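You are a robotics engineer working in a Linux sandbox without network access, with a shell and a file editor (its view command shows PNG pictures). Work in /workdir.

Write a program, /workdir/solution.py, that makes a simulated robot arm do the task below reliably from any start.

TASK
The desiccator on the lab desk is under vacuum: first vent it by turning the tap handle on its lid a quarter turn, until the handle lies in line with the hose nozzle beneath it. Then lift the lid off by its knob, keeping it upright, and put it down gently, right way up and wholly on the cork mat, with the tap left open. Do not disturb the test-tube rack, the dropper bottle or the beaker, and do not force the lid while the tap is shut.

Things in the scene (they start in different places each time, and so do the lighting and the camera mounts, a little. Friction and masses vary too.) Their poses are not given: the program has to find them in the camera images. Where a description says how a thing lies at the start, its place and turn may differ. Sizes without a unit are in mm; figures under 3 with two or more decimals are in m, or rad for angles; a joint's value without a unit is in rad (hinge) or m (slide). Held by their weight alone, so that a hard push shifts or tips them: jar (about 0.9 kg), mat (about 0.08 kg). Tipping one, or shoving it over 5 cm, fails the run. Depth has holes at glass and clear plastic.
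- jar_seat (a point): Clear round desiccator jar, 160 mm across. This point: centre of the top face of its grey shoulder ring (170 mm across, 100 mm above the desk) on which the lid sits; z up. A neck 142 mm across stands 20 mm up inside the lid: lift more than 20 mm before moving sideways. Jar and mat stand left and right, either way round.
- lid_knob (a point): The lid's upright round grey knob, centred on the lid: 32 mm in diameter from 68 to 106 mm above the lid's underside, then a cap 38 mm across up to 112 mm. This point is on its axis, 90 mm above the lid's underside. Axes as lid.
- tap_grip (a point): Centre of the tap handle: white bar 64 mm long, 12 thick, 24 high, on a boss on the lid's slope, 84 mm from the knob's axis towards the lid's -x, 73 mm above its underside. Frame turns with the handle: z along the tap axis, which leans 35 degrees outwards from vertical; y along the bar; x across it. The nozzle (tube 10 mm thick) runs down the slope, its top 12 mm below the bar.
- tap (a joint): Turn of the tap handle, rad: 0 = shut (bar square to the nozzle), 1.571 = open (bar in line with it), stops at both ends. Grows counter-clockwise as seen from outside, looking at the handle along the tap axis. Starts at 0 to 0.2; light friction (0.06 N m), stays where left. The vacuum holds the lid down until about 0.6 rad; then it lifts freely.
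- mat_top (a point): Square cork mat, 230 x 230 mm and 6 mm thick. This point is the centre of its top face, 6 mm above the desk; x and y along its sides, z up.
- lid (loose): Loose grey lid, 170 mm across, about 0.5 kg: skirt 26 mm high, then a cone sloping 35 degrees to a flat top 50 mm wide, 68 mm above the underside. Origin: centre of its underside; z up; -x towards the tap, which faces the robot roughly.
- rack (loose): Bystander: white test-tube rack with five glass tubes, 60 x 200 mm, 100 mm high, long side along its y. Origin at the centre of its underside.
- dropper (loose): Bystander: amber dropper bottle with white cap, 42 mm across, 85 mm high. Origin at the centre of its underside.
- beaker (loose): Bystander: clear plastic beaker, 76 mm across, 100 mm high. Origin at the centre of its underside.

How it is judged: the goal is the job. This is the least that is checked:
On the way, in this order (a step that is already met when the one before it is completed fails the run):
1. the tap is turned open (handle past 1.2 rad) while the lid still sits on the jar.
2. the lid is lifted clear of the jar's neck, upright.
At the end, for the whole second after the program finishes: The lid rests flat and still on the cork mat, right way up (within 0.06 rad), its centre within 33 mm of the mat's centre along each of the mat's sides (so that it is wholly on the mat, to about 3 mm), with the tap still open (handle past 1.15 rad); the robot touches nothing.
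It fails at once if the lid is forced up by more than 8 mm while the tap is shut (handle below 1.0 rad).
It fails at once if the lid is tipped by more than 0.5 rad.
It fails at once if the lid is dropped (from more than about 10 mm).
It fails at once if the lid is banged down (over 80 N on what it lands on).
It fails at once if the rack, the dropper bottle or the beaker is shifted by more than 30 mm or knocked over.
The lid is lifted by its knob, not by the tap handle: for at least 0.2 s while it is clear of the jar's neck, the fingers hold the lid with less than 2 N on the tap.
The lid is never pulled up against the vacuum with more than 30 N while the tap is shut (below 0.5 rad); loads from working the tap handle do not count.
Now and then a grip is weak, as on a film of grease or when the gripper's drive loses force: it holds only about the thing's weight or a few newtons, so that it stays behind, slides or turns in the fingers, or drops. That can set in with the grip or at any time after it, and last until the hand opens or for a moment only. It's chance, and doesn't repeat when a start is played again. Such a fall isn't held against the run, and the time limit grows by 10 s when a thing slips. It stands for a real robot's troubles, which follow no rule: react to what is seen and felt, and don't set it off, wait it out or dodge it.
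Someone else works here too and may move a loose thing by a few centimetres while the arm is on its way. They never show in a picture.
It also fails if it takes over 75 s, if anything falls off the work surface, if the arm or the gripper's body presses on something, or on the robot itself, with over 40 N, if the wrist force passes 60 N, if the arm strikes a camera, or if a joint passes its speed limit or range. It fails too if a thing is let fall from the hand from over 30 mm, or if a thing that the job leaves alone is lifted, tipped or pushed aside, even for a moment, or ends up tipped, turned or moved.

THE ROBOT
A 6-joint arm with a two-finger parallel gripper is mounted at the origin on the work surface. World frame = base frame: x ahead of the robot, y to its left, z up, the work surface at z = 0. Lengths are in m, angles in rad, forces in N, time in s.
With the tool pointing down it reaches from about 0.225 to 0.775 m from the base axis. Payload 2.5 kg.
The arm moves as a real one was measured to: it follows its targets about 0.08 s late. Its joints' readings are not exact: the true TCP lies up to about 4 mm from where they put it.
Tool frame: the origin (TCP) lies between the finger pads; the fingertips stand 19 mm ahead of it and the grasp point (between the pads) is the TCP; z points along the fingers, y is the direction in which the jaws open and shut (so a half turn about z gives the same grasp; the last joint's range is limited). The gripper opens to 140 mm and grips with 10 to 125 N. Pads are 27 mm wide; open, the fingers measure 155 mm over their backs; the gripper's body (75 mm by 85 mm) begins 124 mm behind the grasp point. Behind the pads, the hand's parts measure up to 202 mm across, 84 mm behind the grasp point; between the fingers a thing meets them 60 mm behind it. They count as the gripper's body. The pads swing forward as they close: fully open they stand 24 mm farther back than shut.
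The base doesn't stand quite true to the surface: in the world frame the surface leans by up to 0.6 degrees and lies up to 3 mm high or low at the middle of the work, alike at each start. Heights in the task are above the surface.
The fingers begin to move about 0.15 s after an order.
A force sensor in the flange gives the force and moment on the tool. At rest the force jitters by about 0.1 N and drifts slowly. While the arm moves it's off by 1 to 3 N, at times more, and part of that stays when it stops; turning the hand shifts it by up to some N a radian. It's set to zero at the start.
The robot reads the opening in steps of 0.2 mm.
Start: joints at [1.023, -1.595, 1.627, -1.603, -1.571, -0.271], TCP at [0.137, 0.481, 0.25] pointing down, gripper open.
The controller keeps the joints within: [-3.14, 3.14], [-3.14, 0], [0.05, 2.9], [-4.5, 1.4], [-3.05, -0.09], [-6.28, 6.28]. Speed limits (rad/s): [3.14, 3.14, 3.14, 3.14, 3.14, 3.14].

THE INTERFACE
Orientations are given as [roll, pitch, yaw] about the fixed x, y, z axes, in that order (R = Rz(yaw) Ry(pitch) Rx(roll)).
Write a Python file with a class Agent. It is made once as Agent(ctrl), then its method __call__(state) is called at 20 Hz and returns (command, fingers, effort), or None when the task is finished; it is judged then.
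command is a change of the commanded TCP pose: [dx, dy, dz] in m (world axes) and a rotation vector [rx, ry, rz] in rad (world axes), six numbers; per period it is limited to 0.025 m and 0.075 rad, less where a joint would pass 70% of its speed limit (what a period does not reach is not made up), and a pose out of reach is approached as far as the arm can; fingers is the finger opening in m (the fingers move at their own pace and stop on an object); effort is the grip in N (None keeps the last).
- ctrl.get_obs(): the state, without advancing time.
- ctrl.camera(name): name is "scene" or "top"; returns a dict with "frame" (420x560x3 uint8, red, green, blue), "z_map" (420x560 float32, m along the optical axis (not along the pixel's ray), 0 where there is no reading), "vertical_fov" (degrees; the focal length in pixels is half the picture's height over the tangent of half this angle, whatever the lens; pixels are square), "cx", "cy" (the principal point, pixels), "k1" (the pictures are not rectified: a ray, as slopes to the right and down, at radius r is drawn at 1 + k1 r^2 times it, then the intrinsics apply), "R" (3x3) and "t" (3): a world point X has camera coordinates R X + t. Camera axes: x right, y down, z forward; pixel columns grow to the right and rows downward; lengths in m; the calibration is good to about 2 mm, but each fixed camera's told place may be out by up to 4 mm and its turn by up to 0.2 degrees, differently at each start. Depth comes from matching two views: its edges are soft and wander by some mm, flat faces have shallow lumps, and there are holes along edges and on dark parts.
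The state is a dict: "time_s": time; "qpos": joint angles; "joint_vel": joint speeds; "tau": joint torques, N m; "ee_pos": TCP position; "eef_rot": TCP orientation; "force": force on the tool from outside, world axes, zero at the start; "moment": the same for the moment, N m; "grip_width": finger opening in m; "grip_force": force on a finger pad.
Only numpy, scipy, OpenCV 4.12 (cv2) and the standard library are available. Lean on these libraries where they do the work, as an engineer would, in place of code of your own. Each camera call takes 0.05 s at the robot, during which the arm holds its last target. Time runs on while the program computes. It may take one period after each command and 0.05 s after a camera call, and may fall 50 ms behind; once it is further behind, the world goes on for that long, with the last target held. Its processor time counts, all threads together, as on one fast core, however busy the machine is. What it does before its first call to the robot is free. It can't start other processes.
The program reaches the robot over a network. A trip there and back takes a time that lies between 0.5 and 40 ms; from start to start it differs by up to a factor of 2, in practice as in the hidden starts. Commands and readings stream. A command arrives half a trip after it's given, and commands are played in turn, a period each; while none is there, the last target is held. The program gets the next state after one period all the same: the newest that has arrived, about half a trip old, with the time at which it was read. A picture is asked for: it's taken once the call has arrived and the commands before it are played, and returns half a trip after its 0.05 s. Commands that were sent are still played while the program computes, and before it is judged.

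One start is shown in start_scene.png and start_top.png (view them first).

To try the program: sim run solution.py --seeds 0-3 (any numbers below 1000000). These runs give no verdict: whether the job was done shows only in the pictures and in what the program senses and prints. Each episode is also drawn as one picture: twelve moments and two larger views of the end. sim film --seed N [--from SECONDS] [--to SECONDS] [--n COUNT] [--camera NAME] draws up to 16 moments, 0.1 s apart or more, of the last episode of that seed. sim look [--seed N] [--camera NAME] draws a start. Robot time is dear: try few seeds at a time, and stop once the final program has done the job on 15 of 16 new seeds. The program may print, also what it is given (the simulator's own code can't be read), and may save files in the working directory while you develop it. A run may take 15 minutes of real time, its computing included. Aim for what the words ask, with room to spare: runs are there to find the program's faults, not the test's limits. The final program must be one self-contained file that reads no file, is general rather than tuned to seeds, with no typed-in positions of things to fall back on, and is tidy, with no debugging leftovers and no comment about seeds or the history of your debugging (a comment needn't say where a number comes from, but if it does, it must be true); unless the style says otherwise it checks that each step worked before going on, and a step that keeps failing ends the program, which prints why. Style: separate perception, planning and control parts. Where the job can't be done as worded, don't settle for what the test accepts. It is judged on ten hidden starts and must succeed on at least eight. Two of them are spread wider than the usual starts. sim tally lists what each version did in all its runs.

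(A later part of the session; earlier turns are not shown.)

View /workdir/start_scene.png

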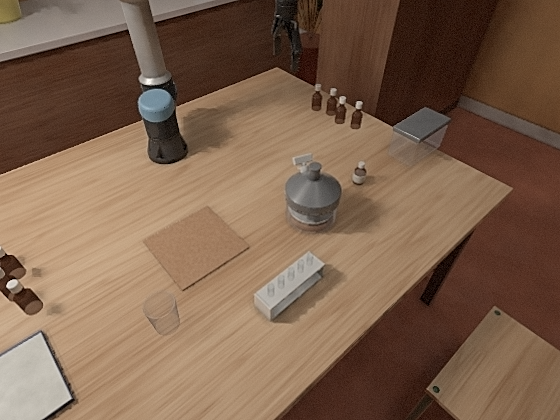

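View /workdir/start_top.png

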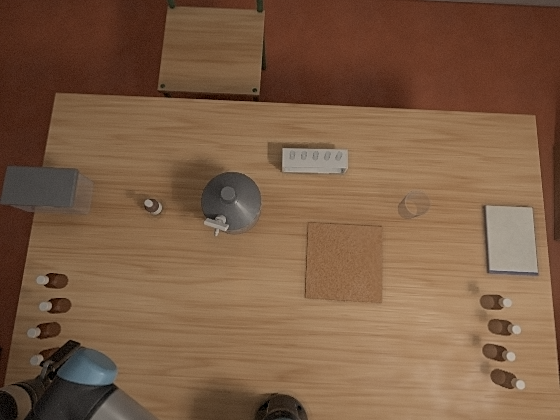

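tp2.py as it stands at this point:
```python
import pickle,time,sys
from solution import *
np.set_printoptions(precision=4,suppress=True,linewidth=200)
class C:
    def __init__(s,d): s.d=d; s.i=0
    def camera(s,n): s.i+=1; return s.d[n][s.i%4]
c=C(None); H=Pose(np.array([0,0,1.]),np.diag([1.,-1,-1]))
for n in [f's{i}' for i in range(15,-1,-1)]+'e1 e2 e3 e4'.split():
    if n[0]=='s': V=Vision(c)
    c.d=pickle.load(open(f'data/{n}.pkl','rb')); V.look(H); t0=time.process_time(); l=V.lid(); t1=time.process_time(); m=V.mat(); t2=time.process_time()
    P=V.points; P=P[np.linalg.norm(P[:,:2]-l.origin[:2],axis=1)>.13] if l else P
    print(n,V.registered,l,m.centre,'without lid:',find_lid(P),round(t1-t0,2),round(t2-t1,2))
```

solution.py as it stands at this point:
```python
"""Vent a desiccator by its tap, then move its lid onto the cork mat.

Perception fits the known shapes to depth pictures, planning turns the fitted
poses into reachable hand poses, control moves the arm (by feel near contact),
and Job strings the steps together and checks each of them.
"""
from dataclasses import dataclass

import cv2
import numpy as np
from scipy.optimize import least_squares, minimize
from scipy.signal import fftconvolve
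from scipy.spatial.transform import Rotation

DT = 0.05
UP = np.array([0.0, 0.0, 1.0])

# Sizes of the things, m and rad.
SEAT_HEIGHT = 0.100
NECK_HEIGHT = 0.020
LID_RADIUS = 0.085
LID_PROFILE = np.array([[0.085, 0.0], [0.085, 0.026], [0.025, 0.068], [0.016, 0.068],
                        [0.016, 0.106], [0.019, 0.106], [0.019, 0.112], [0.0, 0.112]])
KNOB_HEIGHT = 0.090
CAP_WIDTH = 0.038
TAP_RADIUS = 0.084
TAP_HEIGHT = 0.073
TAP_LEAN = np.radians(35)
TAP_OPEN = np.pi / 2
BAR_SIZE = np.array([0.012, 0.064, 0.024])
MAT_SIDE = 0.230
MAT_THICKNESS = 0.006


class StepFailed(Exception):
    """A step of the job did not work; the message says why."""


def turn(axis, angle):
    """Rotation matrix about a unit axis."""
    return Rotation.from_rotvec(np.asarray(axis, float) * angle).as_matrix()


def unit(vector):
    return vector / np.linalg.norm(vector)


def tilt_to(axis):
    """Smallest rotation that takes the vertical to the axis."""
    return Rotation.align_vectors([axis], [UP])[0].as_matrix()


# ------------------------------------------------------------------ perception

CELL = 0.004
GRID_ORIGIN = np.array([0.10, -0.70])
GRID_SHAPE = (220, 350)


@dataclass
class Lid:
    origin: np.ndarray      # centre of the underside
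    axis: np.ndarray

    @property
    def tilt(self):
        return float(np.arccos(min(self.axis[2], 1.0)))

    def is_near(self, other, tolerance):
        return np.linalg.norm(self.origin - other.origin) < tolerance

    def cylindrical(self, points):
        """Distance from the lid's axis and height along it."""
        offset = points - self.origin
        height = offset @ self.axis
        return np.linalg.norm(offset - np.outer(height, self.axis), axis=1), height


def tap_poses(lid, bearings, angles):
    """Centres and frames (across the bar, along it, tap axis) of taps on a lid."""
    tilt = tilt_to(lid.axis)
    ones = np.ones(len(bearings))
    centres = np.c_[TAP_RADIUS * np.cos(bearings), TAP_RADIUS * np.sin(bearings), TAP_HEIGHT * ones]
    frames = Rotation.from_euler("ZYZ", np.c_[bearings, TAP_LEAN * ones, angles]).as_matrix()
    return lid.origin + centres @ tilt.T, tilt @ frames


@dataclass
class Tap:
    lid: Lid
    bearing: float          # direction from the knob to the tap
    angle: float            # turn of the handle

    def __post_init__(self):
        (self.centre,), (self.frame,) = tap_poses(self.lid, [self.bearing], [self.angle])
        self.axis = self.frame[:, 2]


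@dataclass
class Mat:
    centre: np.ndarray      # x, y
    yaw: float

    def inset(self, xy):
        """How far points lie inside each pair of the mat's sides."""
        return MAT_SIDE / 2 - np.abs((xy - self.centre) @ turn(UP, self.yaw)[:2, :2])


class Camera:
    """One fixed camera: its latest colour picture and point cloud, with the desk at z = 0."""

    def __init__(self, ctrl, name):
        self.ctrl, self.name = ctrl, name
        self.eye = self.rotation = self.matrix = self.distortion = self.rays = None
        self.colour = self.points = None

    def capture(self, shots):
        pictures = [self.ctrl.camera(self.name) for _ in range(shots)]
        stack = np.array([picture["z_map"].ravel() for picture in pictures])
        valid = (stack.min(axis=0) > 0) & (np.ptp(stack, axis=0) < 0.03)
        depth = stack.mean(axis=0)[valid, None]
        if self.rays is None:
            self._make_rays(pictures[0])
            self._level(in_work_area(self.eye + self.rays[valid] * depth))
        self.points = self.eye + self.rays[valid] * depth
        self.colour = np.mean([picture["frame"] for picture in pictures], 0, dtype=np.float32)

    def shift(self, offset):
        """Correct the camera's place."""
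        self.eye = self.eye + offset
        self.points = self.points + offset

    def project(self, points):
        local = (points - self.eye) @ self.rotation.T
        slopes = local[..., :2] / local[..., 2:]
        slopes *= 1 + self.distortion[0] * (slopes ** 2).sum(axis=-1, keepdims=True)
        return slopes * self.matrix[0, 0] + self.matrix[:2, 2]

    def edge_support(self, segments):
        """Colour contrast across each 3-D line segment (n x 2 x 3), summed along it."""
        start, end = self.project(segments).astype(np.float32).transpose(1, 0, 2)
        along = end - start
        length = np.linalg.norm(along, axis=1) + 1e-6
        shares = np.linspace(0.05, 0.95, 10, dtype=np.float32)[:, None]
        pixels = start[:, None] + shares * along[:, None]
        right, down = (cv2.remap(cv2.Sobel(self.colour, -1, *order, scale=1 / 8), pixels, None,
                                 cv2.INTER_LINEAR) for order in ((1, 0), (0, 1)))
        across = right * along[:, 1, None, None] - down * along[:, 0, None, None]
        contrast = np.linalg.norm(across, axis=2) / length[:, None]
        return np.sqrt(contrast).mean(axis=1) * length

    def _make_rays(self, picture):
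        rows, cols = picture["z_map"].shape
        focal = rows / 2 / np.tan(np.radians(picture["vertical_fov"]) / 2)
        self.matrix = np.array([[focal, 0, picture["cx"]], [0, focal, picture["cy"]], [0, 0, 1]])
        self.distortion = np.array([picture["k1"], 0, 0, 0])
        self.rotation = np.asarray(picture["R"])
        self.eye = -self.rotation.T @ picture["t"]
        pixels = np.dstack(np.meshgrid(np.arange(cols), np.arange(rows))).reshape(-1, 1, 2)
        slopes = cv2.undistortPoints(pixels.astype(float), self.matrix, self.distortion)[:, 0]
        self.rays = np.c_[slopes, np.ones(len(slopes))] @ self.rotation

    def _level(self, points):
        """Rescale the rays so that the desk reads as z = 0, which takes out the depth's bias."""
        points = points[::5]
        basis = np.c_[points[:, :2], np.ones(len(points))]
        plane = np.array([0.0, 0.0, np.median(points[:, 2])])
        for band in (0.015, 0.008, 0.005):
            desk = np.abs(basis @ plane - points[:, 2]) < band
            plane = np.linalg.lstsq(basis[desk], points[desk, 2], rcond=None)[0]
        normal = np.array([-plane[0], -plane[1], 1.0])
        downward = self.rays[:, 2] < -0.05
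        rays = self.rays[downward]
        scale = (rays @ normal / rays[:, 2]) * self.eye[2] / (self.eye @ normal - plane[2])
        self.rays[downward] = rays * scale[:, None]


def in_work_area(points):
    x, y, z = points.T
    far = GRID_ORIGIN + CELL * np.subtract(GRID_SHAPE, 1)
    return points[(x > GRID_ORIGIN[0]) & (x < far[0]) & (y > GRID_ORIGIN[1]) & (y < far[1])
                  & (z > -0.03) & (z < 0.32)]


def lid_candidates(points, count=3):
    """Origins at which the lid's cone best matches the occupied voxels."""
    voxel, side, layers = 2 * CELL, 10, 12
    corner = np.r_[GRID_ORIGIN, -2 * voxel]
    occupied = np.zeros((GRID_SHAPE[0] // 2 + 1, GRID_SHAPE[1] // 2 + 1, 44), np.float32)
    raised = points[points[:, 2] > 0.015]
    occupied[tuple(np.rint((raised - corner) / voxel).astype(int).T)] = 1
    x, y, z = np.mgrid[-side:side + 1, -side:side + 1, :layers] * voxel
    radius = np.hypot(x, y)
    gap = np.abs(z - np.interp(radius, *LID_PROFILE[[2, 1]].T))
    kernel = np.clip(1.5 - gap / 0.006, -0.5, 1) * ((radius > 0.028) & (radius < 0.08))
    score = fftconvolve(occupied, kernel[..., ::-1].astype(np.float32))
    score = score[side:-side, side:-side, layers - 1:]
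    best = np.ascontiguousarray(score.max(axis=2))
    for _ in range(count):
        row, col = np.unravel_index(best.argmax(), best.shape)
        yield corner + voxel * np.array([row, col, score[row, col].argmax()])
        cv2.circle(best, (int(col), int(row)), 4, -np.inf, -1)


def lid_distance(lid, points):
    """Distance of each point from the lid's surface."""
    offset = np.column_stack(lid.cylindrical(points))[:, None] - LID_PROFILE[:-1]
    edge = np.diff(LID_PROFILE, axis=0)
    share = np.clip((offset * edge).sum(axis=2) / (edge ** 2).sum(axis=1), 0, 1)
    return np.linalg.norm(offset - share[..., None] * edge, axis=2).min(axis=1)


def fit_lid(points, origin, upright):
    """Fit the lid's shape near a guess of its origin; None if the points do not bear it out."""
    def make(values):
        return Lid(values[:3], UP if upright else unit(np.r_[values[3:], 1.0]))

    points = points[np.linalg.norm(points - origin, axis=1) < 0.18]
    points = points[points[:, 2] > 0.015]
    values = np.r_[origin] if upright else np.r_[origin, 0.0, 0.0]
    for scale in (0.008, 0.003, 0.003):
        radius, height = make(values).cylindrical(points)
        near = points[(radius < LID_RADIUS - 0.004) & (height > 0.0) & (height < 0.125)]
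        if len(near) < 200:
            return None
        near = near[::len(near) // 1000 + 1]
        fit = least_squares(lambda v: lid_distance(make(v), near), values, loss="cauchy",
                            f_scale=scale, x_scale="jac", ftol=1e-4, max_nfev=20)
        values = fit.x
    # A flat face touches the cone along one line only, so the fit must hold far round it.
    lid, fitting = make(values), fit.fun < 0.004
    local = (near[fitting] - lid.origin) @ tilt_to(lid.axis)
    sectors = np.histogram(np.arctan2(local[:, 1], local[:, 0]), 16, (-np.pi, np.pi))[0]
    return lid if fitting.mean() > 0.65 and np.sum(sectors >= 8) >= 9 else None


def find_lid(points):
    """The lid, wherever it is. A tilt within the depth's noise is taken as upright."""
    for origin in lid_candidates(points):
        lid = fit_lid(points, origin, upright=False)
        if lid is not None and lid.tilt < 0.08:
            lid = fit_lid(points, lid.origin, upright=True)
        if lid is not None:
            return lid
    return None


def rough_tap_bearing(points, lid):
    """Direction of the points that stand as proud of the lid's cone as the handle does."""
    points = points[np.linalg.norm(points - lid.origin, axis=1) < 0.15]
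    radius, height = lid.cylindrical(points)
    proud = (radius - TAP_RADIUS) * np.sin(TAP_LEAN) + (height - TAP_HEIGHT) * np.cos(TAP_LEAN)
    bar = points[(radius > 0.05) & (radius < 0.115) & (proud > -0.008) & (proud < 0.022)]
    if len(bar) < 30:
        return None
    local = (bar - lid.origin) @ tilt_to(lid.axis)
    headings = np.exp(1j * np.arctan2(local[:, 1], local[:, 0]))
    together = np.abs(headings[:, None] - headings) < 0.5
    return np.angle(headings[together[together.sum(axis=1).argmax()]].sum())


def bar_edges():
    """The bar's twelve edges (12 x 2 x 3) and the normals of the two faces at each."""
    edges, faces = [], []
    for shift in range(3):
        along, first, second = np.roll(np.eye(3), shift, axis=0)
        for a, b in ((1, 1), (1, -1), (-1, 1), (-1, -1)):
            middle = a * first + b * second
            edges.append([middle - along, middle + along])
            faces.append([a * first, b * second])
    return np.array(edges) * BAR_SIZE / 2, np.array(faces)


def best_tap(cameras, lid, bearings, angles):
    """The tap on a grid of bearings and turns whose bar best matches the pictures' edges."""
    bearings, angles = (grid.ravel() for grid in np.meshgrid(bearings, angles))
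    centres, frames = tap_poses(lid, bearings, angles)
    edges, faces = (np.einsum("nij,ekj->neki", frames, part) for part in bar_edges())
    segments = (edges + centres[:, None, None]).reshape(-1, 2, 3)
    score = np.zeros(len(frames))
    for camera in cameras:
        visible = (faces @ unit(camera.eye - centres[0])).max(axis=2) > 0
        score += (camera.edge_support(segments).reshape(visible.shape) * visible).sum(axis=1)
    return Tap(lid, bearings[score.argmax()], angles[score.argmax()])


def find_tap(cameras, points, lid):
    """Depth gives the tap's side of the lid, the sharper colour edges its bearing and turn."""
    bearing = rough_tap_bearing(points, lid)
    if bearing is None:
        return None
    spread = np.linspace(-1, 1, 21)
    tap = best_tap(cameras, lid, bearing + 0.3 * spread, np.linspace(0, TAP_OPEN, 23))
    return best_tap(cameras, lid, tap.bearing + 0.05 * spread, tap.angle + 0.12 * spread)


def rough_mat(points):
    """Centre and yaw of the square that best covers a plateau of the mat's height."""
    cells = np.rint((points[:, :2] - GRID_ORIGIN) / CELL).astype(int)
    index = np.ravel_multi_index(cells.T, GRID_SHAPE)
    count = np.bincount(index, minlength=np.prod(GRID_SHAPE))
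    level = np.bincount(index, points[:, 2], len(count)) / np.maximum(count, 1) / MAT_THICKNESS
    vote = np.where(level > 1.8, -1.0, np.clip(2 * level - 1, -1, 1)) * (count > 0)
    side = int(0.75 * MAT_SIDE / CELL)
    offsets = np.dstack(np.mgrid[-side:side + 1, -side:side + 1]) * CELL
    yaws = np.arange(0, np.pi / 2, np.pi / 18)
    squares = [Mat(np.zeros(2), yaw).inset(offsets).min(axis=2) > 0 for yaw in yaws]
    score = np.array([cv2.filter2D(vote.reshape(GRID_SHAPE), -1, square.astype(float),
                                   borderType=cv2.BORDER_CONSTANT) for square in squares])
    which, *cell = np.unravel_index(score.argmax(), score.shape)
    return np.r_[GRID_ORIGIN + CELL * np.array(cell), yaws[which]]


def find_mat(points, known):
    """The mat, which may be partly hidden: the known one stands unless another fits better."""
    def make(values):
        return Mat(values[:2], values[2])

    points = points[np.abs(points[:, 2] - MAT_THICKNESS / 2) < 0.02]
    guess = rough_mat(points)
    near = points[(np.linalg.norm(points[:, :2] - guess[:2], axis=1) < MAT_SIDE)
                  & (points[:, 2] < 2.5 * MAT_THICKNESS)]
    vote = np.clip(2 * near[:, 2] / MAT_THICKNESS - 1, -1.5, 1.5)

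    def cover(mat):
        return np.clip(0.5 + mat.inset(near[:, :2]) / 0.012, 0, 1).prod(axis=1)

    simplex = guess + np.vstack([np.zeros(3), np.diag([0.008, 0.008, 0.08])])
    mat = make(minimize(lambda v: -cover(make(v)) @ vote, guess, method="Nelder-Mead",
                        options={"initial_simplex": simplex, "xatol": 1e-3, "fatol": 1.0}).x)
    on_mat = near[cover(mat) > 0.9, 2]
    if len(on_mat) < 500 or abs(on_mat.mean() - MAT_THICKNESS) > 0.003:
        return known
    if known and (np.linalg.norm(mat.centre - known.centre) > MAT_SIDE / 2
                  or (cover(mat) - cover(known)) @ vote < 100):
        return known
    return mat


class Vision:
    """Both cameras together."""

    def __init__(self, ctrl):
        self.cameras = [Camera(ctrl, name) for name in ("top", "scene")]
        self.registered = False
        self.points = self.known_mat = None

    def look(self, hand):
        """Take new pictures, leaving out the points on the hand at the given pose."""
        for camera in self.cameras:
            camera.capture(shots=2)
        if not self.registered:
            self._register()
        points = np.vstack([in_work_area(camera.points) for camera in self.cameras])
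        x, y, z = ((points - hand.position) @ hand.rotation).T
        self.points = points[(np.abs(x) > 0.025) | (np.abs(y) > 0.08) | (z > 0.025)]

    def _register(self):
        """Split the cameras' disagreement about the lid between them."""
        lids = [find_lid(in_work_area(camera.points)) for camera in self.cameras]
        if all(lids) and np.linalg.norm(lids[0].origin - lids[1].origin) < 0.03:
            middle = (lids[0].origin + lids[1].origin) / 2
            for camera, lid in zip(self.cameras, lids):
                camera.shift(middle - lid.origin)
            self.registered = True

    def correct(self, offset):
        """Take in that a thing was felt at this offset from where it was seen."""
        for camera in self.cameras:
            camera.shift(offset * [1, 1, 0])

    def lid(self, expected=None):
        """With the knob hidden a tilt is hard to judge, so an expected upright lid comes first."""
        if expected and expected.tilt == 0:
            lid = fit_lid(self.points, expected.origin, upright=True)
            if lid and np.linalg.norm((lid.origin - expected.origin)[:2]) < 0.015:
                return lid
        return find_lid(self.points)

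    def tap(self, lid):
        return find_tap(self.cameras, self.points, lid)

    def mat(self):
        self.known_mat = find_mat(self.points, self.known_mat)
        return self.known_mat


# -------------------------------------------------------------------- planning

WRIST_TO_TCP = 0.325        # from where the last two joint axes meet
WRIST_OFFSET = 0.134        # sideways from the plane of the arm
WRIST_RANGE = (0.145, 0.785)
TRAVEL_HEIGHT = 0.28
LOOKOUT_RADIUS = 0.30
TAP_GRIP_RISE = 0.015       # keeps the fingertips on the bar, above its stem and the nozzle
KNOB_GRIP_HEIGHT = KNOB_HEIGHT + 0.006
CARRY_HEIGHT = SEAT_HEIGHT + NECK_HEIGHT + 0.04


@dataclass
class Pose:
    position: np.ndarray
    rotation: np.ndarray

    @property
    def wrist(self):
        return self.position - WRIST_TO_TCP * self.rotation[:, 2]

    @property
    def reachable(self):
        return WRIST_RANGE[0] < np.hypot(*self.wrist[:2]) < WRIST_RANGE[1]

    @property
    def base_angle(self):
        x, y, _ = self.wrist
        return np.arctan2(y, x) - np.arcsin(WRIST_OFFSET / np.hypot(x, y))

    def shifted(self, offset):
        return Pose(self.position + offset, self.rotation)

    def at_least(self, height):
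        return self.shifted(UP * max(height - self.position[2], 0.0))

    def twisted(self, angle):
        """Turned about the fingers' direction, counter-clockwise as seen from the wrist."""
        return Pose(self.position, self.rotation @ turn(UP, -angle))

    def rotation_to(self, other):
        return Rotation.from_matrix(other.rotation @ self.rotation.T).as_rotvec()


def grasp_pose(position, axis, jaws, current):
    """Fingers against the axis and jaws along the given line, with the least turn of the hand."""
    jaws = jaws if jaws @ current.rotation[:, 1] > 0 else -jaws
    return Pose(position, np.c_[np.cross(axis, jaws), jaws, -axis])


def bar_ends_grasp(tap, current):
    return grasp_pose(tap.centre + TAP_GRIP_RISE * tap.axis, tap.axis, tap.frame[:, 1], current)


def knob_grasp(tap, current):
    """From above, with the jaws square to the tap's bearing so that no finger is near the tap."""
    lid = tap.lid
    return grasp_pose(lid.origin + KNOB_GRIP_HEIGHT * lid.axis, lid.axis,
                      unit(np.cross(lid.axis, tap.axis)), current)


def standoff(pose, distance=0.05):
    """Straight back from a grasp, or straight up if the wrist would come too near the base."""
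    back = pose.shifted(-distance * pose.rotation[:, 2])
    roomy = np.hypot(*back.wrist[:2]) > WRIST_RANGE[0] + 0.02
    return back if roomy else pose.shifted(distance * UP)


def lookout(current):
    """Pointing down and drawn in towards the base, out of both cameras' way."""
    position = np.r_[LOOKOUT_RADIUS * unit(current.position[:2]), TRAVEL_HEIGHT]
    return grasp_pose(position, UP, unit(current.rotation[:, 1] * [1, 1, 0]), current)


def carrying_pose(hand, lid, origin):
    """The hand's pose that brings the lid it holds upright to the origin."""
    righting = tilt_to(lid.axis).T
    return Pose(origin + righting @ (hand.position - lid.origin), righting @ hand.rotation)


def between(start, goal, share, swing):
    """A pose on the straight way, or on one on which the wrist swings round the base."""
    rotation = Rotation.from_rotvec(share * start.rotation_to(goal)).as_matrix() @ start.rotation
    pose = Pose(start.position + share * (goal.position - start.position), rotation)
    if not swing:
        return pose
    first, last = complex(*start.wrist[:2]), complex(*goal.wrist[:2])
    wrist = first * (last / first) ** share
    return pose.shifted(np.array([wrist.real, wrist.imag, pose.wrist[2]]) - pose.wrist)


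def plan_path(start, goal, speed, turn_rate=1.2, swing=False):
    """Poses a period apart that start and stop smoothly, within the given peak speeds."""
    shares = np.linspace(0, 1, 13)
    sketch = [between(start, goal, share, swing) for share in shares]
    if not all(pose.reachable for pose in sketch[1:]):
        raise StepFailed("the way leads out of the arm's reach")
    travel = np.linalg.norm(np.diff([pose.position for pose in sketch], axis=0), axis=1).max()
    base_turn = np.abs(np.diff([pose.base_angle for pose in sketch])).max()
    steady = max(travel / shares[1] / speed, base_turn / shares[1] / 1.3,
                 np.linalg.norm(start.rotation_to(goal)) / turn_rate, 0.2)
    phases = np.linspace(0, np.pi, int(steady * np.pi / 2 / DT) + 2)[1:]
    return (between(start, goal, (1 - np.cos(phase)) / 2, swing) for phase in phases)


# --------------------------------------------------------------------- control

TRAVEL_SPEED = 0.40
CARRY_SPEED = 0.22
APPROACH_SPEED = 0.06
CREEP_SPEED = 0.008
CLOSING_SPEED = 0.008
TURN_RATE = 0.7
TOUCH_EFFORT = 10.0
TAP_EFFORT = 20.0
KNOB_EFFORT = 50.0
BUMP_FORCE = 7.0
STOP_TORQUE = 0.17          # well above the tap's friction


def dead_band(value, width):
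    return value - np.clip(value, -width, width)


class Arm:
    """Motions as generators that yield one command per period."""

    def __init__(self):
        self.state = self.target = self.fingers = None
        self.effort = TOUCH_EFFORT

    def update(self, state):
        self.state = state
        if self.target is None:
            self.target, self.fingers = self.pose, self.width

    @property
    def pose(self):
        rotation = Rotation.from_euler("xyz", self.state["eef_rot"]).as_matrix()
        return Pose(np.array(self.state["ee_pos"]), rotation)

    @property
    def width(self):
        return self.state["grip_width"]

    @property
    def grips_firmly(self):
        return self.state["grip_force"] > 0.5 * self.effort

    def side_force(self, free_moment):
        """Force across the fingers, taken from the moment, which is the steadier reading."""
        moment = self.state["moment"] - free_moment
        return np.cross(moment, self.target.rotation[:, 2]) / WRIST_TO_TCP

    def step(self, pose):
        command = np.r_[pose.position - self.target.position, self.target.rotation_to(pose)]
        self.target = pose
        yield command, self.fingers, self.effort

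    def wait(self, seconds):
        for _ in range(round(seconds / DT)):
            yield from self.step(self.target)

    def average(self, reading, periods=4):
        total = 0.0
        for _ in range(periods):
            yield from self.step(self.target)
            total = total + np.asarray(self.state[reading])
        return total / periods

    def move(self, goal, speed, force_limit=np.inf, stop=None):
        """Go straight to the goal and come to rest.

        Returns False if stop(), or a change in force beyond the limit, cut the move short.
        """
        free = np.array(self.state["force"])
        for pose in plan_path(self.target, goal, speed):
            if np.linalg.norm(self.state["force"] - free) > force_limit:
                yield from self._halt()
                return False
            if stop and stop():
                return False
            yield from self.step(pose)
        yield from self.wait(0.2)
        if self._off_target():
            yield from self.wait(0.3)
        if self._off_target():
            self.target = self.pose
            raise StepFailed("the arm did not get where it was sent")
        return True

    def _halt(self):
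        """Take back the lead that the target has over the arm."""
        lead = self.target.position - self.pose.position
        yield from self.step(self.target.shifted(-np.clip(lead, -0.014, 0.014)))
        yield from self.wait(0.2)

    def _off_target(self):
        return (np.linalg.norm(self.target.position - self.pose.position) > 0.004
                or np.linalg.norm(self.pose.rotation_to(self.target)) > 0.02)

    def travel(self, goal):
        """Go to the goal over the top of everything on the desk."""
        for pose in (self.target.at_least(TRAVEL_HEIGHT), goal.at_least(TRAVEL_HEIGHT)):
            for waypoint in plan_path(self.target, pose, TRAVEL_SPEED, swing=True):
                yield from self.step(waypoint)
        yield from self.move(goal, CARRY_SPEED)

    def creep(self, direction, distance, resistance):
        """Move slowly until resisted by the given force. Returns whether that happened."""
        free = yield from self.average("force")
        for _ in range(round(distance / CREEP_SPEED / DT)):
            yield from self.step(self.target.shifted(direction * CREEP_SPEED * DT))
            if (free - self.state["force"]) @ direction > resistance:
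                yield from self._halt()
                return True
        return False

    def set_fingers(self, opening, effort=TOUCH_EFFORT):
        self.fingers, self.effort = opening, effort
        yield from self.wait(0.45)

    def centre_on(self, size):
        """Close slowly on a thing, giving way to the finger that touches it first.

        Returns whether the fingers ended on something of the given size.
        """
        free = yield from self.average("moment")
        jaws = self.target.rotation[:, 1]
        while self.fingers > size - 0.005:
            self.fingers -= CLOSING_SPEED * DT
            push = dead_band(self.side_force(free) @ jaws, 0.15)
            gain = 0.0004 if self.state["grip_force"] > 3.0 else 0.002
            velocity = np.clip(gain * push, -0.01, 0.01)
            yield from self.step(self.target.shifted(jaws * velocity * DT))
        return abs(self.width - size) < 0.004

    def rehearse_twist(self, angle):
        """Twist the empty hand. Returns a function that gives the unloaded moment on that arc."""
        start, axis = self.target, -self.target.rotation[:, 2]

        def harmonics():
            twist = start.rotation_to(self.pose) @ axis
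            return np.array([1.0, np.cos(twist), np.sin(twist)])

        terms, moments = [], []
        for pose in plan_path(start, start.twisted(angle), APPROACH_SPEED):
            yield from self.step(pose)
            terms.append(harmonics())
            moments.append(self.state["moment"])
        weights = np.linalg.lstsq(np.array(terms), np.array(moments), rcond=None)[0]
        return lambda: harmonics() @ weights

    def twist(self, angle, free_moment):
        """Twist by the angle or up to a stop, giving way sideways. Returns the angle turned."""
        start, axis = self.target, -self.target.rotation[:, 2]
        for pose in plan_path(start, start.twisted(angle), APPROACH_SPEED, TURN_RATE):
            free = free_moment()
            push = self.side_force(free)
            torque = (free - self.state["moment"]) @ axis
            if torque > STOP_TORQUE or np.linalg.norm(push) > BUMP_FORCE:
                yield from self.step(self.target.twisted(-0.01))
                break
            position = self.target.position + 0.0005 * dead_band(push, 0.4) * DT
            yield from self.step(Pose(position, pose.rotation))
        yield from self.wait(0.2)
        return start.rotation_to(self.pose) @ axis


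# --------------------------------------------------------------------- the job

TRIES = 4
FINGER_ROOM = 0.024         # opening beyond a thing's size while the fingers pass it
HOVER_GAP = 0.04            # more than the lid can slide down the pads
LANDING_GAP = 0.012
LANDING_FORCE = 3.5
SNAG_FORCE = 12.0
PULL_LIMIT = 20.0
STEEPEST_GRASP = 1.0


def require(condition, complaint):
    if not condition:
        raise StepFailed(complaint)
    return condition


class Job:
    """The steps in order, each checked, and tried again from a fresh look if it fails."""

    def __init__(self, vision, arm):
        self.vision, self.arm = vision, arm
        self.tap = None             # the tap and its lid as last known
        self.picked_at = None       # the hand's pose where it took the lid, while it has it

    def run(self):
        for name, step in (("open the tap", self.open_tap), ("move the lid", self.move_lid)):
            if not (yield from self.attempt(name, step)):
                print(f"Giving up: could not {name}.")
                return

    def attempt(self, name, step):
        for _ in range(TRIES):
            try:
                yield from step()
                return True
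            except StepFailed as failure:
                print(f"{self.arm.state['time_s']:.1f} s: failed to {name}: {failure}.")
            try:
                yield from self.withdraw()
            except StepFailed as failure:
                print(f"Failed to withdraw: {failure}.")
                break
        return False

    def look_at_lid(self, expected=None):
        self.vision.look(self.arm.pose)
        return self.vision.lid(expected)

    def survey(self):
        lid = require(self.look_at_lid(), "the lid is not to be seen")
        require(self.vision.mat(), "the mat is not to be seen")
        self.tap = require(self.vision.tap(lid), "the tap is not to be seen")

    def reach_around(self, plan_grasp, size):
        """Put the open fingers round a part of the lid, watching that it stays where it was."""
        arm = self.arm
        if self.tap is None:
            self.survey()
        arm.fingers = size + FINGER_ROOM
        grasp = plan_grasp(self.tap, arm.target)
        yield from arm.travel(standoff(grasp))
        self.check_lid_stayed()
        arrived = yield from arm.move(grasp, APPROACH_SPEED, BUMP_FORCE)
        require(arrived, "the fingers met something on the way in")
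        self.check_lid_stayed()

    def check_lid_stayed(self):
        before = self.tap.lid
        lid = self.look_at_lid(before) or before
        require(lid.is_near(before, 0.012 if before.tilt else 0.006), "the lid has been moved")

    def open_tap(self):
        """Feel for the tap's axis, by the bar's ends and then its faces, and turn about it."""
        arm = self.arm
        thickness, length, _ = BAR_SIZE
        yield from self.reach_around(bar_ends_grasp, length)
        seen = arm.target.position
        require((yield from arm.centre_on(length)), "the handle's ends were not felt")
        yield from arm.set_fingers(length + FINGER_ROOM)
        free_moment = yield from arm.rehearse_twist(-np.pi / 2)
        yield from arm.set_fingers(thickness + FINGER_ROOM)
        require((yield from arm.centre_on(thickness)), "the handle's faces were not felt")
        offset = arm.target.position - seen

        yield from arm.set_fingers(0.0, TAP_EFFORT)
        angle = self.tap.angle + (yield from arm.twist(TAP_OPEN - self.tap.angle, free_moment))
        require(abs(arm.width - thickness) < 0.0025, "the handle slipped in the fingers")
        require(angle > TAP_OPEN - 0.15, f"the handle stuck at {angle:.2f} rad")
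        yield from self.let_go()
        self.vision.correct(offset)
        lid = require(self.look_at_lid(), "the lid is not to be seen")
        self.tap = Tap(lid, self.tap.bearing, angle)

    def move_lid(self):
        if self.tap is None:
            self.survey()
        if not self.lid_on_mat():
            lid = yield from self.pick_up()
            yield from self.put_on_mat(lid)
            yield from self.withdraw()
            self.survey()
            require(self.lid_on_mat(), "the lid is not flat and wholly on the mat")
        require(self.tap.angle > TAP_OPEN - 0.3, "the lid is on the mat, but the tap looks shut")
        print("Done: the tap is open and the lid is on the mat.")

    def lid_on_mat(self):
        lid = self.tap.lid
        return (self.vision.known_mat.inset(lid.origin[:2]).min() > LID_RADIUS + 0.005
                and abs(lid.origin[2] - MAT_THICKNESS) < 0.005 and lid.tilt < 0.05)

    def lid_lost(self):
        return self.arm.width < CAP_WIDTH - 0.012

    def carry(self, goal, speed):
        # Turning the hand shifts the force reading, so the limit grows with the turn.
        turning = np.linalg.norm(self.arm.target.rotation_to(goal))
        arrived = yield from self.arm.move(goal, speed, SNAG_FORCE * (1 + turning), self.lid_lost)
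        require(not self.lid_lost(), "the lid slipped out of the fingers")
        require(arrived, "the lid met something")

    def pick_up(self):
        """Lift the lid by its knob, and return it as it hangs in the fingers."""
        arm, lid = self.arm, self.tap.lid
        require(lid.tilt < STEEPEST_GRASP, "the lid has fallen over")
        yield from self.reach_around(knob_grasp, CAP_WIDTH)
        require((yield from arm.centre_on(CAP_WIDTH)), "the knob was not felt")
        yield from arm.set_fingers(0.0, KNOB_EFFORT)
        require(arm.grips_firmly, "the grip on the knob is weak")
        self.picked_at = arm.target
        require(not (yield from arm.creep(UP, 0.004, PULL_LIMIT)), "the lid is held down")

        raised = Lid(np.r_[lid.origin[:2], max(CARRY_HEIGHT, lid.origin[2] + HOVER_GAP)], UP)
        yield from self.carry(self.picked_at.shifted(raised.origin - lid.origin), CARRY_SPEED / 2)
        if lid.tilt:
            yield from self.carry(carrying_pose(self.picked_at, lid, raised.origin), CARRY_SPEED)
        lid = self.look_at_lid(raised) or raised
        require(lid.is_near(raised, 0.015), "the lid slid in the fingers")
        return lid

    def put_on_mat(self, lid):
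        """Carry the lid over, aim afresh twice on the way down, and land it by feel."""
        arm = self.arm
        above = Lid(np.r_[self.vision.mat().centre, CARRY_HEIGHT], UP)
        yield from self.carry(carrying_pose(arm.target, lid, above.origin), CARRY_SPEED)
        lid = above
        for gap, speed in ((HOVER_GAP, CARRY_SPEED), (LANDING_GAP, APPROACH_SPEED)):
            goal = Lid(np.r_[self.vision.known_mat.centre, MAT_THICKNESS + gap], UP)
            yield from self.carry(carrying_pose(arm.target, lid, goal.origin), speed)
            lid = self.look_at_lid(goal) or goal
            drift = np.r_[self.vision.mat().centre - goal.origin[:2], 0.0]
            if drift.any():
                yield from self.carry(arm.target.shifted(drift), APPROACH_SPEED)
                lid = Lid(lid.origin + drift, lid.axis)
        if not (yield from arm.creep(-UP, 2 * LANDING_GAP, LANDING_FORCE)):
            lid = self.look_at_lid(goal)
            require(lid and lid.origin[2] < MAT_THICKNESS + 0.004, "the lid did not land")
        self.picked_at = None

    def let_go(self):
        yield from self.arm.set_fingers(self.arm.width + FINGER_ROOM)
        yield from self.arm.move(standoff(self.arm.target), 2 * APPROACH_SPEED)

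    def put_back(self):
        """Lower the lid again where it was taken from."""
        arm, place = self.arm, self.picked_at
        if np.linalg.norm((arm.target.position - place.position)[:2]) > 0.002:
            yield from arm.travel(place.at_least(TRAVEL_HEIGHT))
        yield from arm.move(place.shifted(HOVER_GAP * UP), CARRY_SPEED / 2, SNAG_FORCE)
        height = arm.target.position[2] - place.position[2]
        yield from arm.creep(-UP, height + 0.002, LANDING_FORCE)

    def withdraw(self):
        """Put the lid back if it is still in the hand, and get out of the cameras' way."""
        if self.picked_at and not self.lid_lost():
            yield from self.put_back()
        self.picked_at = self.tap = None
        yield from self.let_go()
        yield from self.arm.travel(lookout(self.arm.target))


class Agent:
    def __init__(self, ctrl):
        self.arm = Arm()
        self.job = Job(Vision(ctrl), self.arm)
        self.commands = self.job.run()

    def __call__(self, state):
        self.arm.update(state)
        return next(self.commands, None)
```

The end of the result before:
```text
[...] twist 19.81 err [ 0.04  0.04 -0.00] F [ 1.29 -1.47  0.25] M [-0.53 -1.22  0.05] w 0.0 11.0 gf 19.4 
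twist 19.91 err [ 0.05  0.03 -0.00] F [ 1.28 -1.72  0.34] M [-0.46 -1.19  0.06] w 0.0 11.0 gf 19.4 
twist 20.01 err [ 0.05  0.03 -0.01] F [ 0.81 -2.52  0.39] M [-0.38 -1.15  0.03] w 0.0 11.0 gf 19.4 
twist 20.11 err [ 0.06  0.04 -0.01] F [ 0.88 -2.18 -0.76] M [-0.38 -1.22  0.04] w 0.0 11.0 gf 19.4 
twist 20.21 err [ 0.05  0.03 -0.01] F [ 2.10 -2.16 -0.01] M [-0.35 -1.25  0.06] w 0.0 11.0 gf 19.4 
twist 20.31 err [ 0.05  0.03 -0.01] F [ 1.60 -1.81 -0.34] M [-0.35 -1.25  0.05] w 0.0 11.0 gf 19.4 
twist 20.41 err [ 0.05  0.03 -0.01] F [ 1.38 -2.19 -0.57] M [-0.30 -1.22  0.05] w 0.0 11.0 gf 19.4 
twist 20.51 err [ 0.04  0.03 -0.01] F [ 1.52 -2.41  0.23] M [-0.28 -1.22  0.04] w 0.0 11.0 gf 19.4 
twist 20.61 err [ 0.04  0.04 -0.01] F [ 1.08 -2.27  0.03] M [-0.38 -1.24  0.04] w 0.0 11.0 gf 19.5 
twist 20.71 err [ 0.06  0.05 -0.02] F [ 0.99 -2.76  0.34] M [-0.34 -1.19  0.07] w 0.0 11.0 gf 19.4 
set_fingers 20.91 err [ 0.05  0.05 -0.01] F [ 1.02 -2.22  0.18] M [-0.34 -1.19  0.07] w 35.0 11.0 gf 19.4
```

```bash
cd /workdir; python3 - <<'E'
s=open('solution.py').read()
def rep(a,b):
    global s
    assert s.count(a)==1,a
    s=s.replace(a,b)
def cut(a,b,new):
    global s
    i=s.index(a); j=s.index(b,i); s=s[:i]+new+s[j:]
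cut("def lid_candidates","def lid_distance",'''def match_cone(points, axis):
    """Best match of the lid's cone, with the given axis, to the occupied voxels: score and lid."""
    voxel, side = 2 * CELL, 11
    corner = np.r_[GRID_ORIGIN, -2 * voxel]
    occupied = np.zeros((GRID_SHAPE[0] // 2 + 1, GRID_SHAPE[1] // 2 + 1, 44), np.float32)
    raised = points[points[:, 2] > 0.015]
    occupied[tuple(np.rint((raised - corner) / voxel).astype(int).T)] = 1
    offsets = np.mgrid[-side:side + 1, -side:side + 1, -side:side + 1] * voxel
    radius, height = Lid(np.zeros(3), axis).cylindrical(-offsets.reshape(3, -1).T)
    gap = np.abs(height - np.interp(radius, *LID_PROFILE[[2, 1]].T))
    kernel = np.clip(1.5 - gap / 0.006, -0.5, 1).astype(np.float32)
    kernel *= (radius > 0.028) & (radius < 0.08) & (height > 0)
    score = fftconvolve(occupied, kernel.reshape(offsets.shape[1:]), mode="same")
    cell = np.unravel_index(score.argmax(), score.shape)
    return score.max(), Lid(corner + voxel * np.array(cell), axis)


def lid_guesses(points):
    """An upright lid first, then the likeliest leaning ones."""
    yield match_cone(points, UP)[1]
    leaning = turn([0, 1, 0], 0.7) @ UP
    matches = [match_cone(points, turn(UP, yaw) @ leaning) for yaw in np.arange(8) * np.pi / 4]
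    for _, lid in sorted(matches, key=lambda match: -match[0])[:3]:
        yield lid


''')
rep('''def fit_lid(points, origin, upright):
    """Fit the lid's shape near a guess of its origin; None if the points do not bear it out."""''','''def fit_lid(points, guess, upright):
    """Fit the lid's shape near a guess; None if the points do not bear it out."""''')
rep("points - origin, axis=1) < 0.18","points - guess.origin, axis=1) < 0.18")
rep("values = np.r_[origin] if upright else np.r_[origin, 0.0, 0.0]","values = guess.origin if upright else np.r_[guess.origin, guess.axis[:2] / guess.axis[2]]")
rep('''    for origin in lid_candidates(points):
        lid = fit_lid(points, origin, upright=False)''','''    for guess in lid_guesses(points):
        lid = fit_lid(points, guess, upright=False)''')
rep("fit_lid(points, lid.origin, upright=True)","fit_lid(points, lid, upright=True)")
rep("fit_lid(self.points, expected.origin, ","fit_lid(self.points, expected, ")
rep("    return best_tap(cameras, lid, tap.bearing + 0.05 * spread, tap.angle + 0.12 * spread)","    angles = np.clip(tap.angle + 0.12 * spread, 0, TAP_OPEN)\n    return best_tap(cameras, lid, tap.bearing + 0.05 * spread, angles)")
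rep("arm.rehearse_twist(-np.pi / 2)","arm.rehearse_twist(lead - np.pi / 2)")
rep('''        seen = arm.target.position
''','''        seen = arm.target.position
        lead = max(LEAST_GRIP_ANGLE - self.tap.angle, 0.0)
''')
rep('''        angle = self.tap.angle + (yield from arm.twist(TAP_OPEN - self.tap.angle, free_moment))
''','''        angle = self.tap.angle + lead
        angle += yield from arm.twist(TAP_OPEN - angle, free_moment)
''')
rep("HOVER_GAP = 0.04 ","LEAST_GRIP_ANGLE = 0.08     # so that closing never presses the handle against its shut stop\nHOVER_GAP = 0.04 ")
rep('''        lid = self.look_at_lid(raised) or raised
        require(lid.is_near(raised, 0.015), "the lid slid in the fingers")
        return lid
''','''        held = self.look_at_lid(raised) or raised
        # A lid that was leaning has no safe place to go back to, so it is taken as it hangs.
        require(held.is_near(raised, 0.015) or lid.tilt, "the lid slid in the fingers")
        return held
''')
rep("set_fingers(self.arm.width + FINGER_ROOM)","set_fingers(min(self.arm.width, BAR_SIZE[1]) + FINGER_ROOM)")
rep('"the lid is not to be seen")\n        require(self.vision.mat','"no lid is to be seen with its knob up")\n        require(self.vision.mat')
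rep("and lid.tilt < 0.05)","and lid.tilt == 0)")
open('solution.py','w').write(s)
E
OMP_NUM_THREADS=1 python3 tp2.py | cut -c1-170; cat solution.py harness.py inject.py > inj.py; sim run inj.py --seeds 11
```

```text
s15 True Lid(origin=array([0.5056, 0.2427, 0.1   ]), axis=array([0., 0., 1.])) [ 0.4498 -0.1993] without lid: None 0.1 0.09
s14 True Lid(origin=array([0.6749, 0.2322, 0.1002]), axis=array([0., 0., 1.])) [ 0.6391 -0.0592] without lid: None 0.1 0.08
s13 True Lid(origin=array([ 0.5417, -0.1515,  0.1009]), axis=array([0., 0., 1.])) [0.5916 0.094 ] without lid: None 0.1 0.07
s12 True Lid(origin=array([0.4651, 0.2772, 0.0998]), axis=array([0., 0., 1.])) [ 0.5926 -0.2557] without lid: None 0.11 0.08
s11 True Lid(origin=array([ 0.5011, -0.2559,  0.0998]), axis=array([0., 0., 1.])) [0.612  0.1567] without lid: None 0.11 0.07
s10 True Lid(origin=array([ 0.4647, -0.2576,  0.0998]), axis=array([0., 0., 1.])) [0.5274 0.1276] without lid: None 0.1 0.08
s9 True Lid(origin=array([0.4814, 0.1321, 0.0999]), axis=array([0., 0., 1.])) [ 0.5672 -0.0857] without lid: None 0.11 0.08
s8 True Lid(origin=array([0.5923, 0.2969, 0.0999]), axis=array([0., 0., 1.])) [ 0.6844 -0.0983] without lid: None 0.11 0.08
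s7 True Lid(origin=array([0.5595, 0.2056, 0.1014]), axis=array([0., 0., 1.])) [ 0.4076 -0.2619] without lid: None 0.11 0.08
s6 True Lid(origin=array([0.5077, 0.1454, 0.1   ]), axis=array([0., 0., 1.])) [ 0.5281 -0.1331] without lid: None 0.09 0.08
s5 True Lid(origin=array([ 0.5811, -0.3271,  0.0987]), axis=array([0., 0., 1.])) [0.5542 0.1257] without lid: None 0.1 0.08
s4 True Lid(origin=array([ 0.5097, -0.051 ,  0.1   ]), axis=array([0., 0., 1.])) [0.5822 0.2736] without lid: None 0.1 0.07
s3 True Lid(origin=array([0.5642, 0.1249, 0.1   ]), axis=array([0., 0., 1.])) [ 0.5954 -0.1009] without lid: None 0.11 0.08
s2 True Lid(origin=array([0.4599, 0.2569, 0.1   ]), axis=array([0., 0., 1.])) [ 0.6014 -0.1314] without lid: None 0.09 0.07
s1 True Lid(origin=array([ 0.614 , -0.1178,  0.1006]), axis=array([0., 0., 1.])) [0.5391 0.1075] without lid: None 0.09 0.07
s0 True Lid(origin=array([0.5312, 0.0748, 0.1002]), axis=array([0., 0., 1.])) [ 0.5128 -0.1972] without lid: None 0.09 0.08
e1 True Lid(origin=array([0.5311, 0.0747, 0.1004]), axis=array([0., 0., 1.])) [ 0.5128 -0.1972] without lid: None 0.1 0.08
e2 True Lid(origin=array([0.5328, 0.0742, 0.0994]), axis=array([0., 0., 1.])) [ 0.5128 -0.1972] without lid: None 0.09 0.07
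e3 True Lid(origin=array([ 0.5179, -0.1988,  0.1611]), axis=array([0., 0., 1.])) [ 0.5128 -0.1972] without lid: None 0.09 0.07
e4 True Lid(origin=array([ 0.5182, -0.1969,  0.0252]), axis=array([0., 0., 1.])) [ 0.5128 -0.1972] without lid: None 0.11 0.07
seed 11: ran (70.03 s, 2.73 s of it while the program computed)
  peaks (forces smoothed over 0.04 s; joint_speed as a share of its limit): {'wrist_N': 6.61, 'joint_speed': 0.38}
  printed:
    0.0 lid (array([ 0.5003, -0.2558,  0.0997]), 0.0) | data/log_50028.pkl
    mat [0.6108 0.1552]
    tap [3.15 0.11]
    6.6 lid (array([ 0.5006, -0.2557,  0.0999]), 0.0) | 8.5 lid (array([ 0.5006, -0.2556,  0.0998]), 0.0) | centre 1.0 peak [1.97 0.02] w 63.5 | centre 1.0 peak [2.61 0.07] w 11.5 | twist 1.46 peak [0.6  0.08] w 10.8 | felt [1.1344 1.5315 0.8007]
    24.9 lid (array([ 0.5023, -0.2548,  0.0996]), 0.0) | 27.1 lid (array([ 0.5015, -0.2546,  0.0999]), 0.0) | 29.0 lid (array([ 0.5016, -0.2554,  0.1002]), 0.0) | centre 1.0 peak [1.17 0.02] w 37.3 | 35.4 lid (array([ 0.5033, -0.2542,  0.1599]), 0.0) | mat [0.6108 0.1552]
    37.3 s: failed to move the lid: the lid slipped out of the fingers.
    40.9 lid (array([ 0.5334, -0.1277,  0.0602]), 0.82) | mat [0.6108 0.1552]
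    tap [3.22 1.57]
    45.2 lid (array([ 0.5328, -0.1291,  0.0601]), 0.82) | 47.8 lid (array([ 0.5328, -0.1289,  0.0609]), 0.78) | centre 1.0 peak [2.85 0.03] w 37.3 | 56.5 lid (array([ 0.535 , -0.1334,  0.1596]), 0.0) | mat [0.6108 0.1552]
    60.3 lid (array([0.6082, 0.161 , 0.0471]), 0.0) | mat [0.6108 0.1552]
    61.7 lid (array([0.6092, 0.1544, 0.0176]), 0.0) | mat [0.6108 0.1552]
    68.1 lid (array([0.6096, 0.1527, 0.0058]), 0.0) | mat [0.6108 0.1552]
    tap [3.19 1.57]
    Done: the tap is open and the lid is on the mat.
seed 11 drawn, picture: /workdir/pics/film_35_11.png
1 run
```

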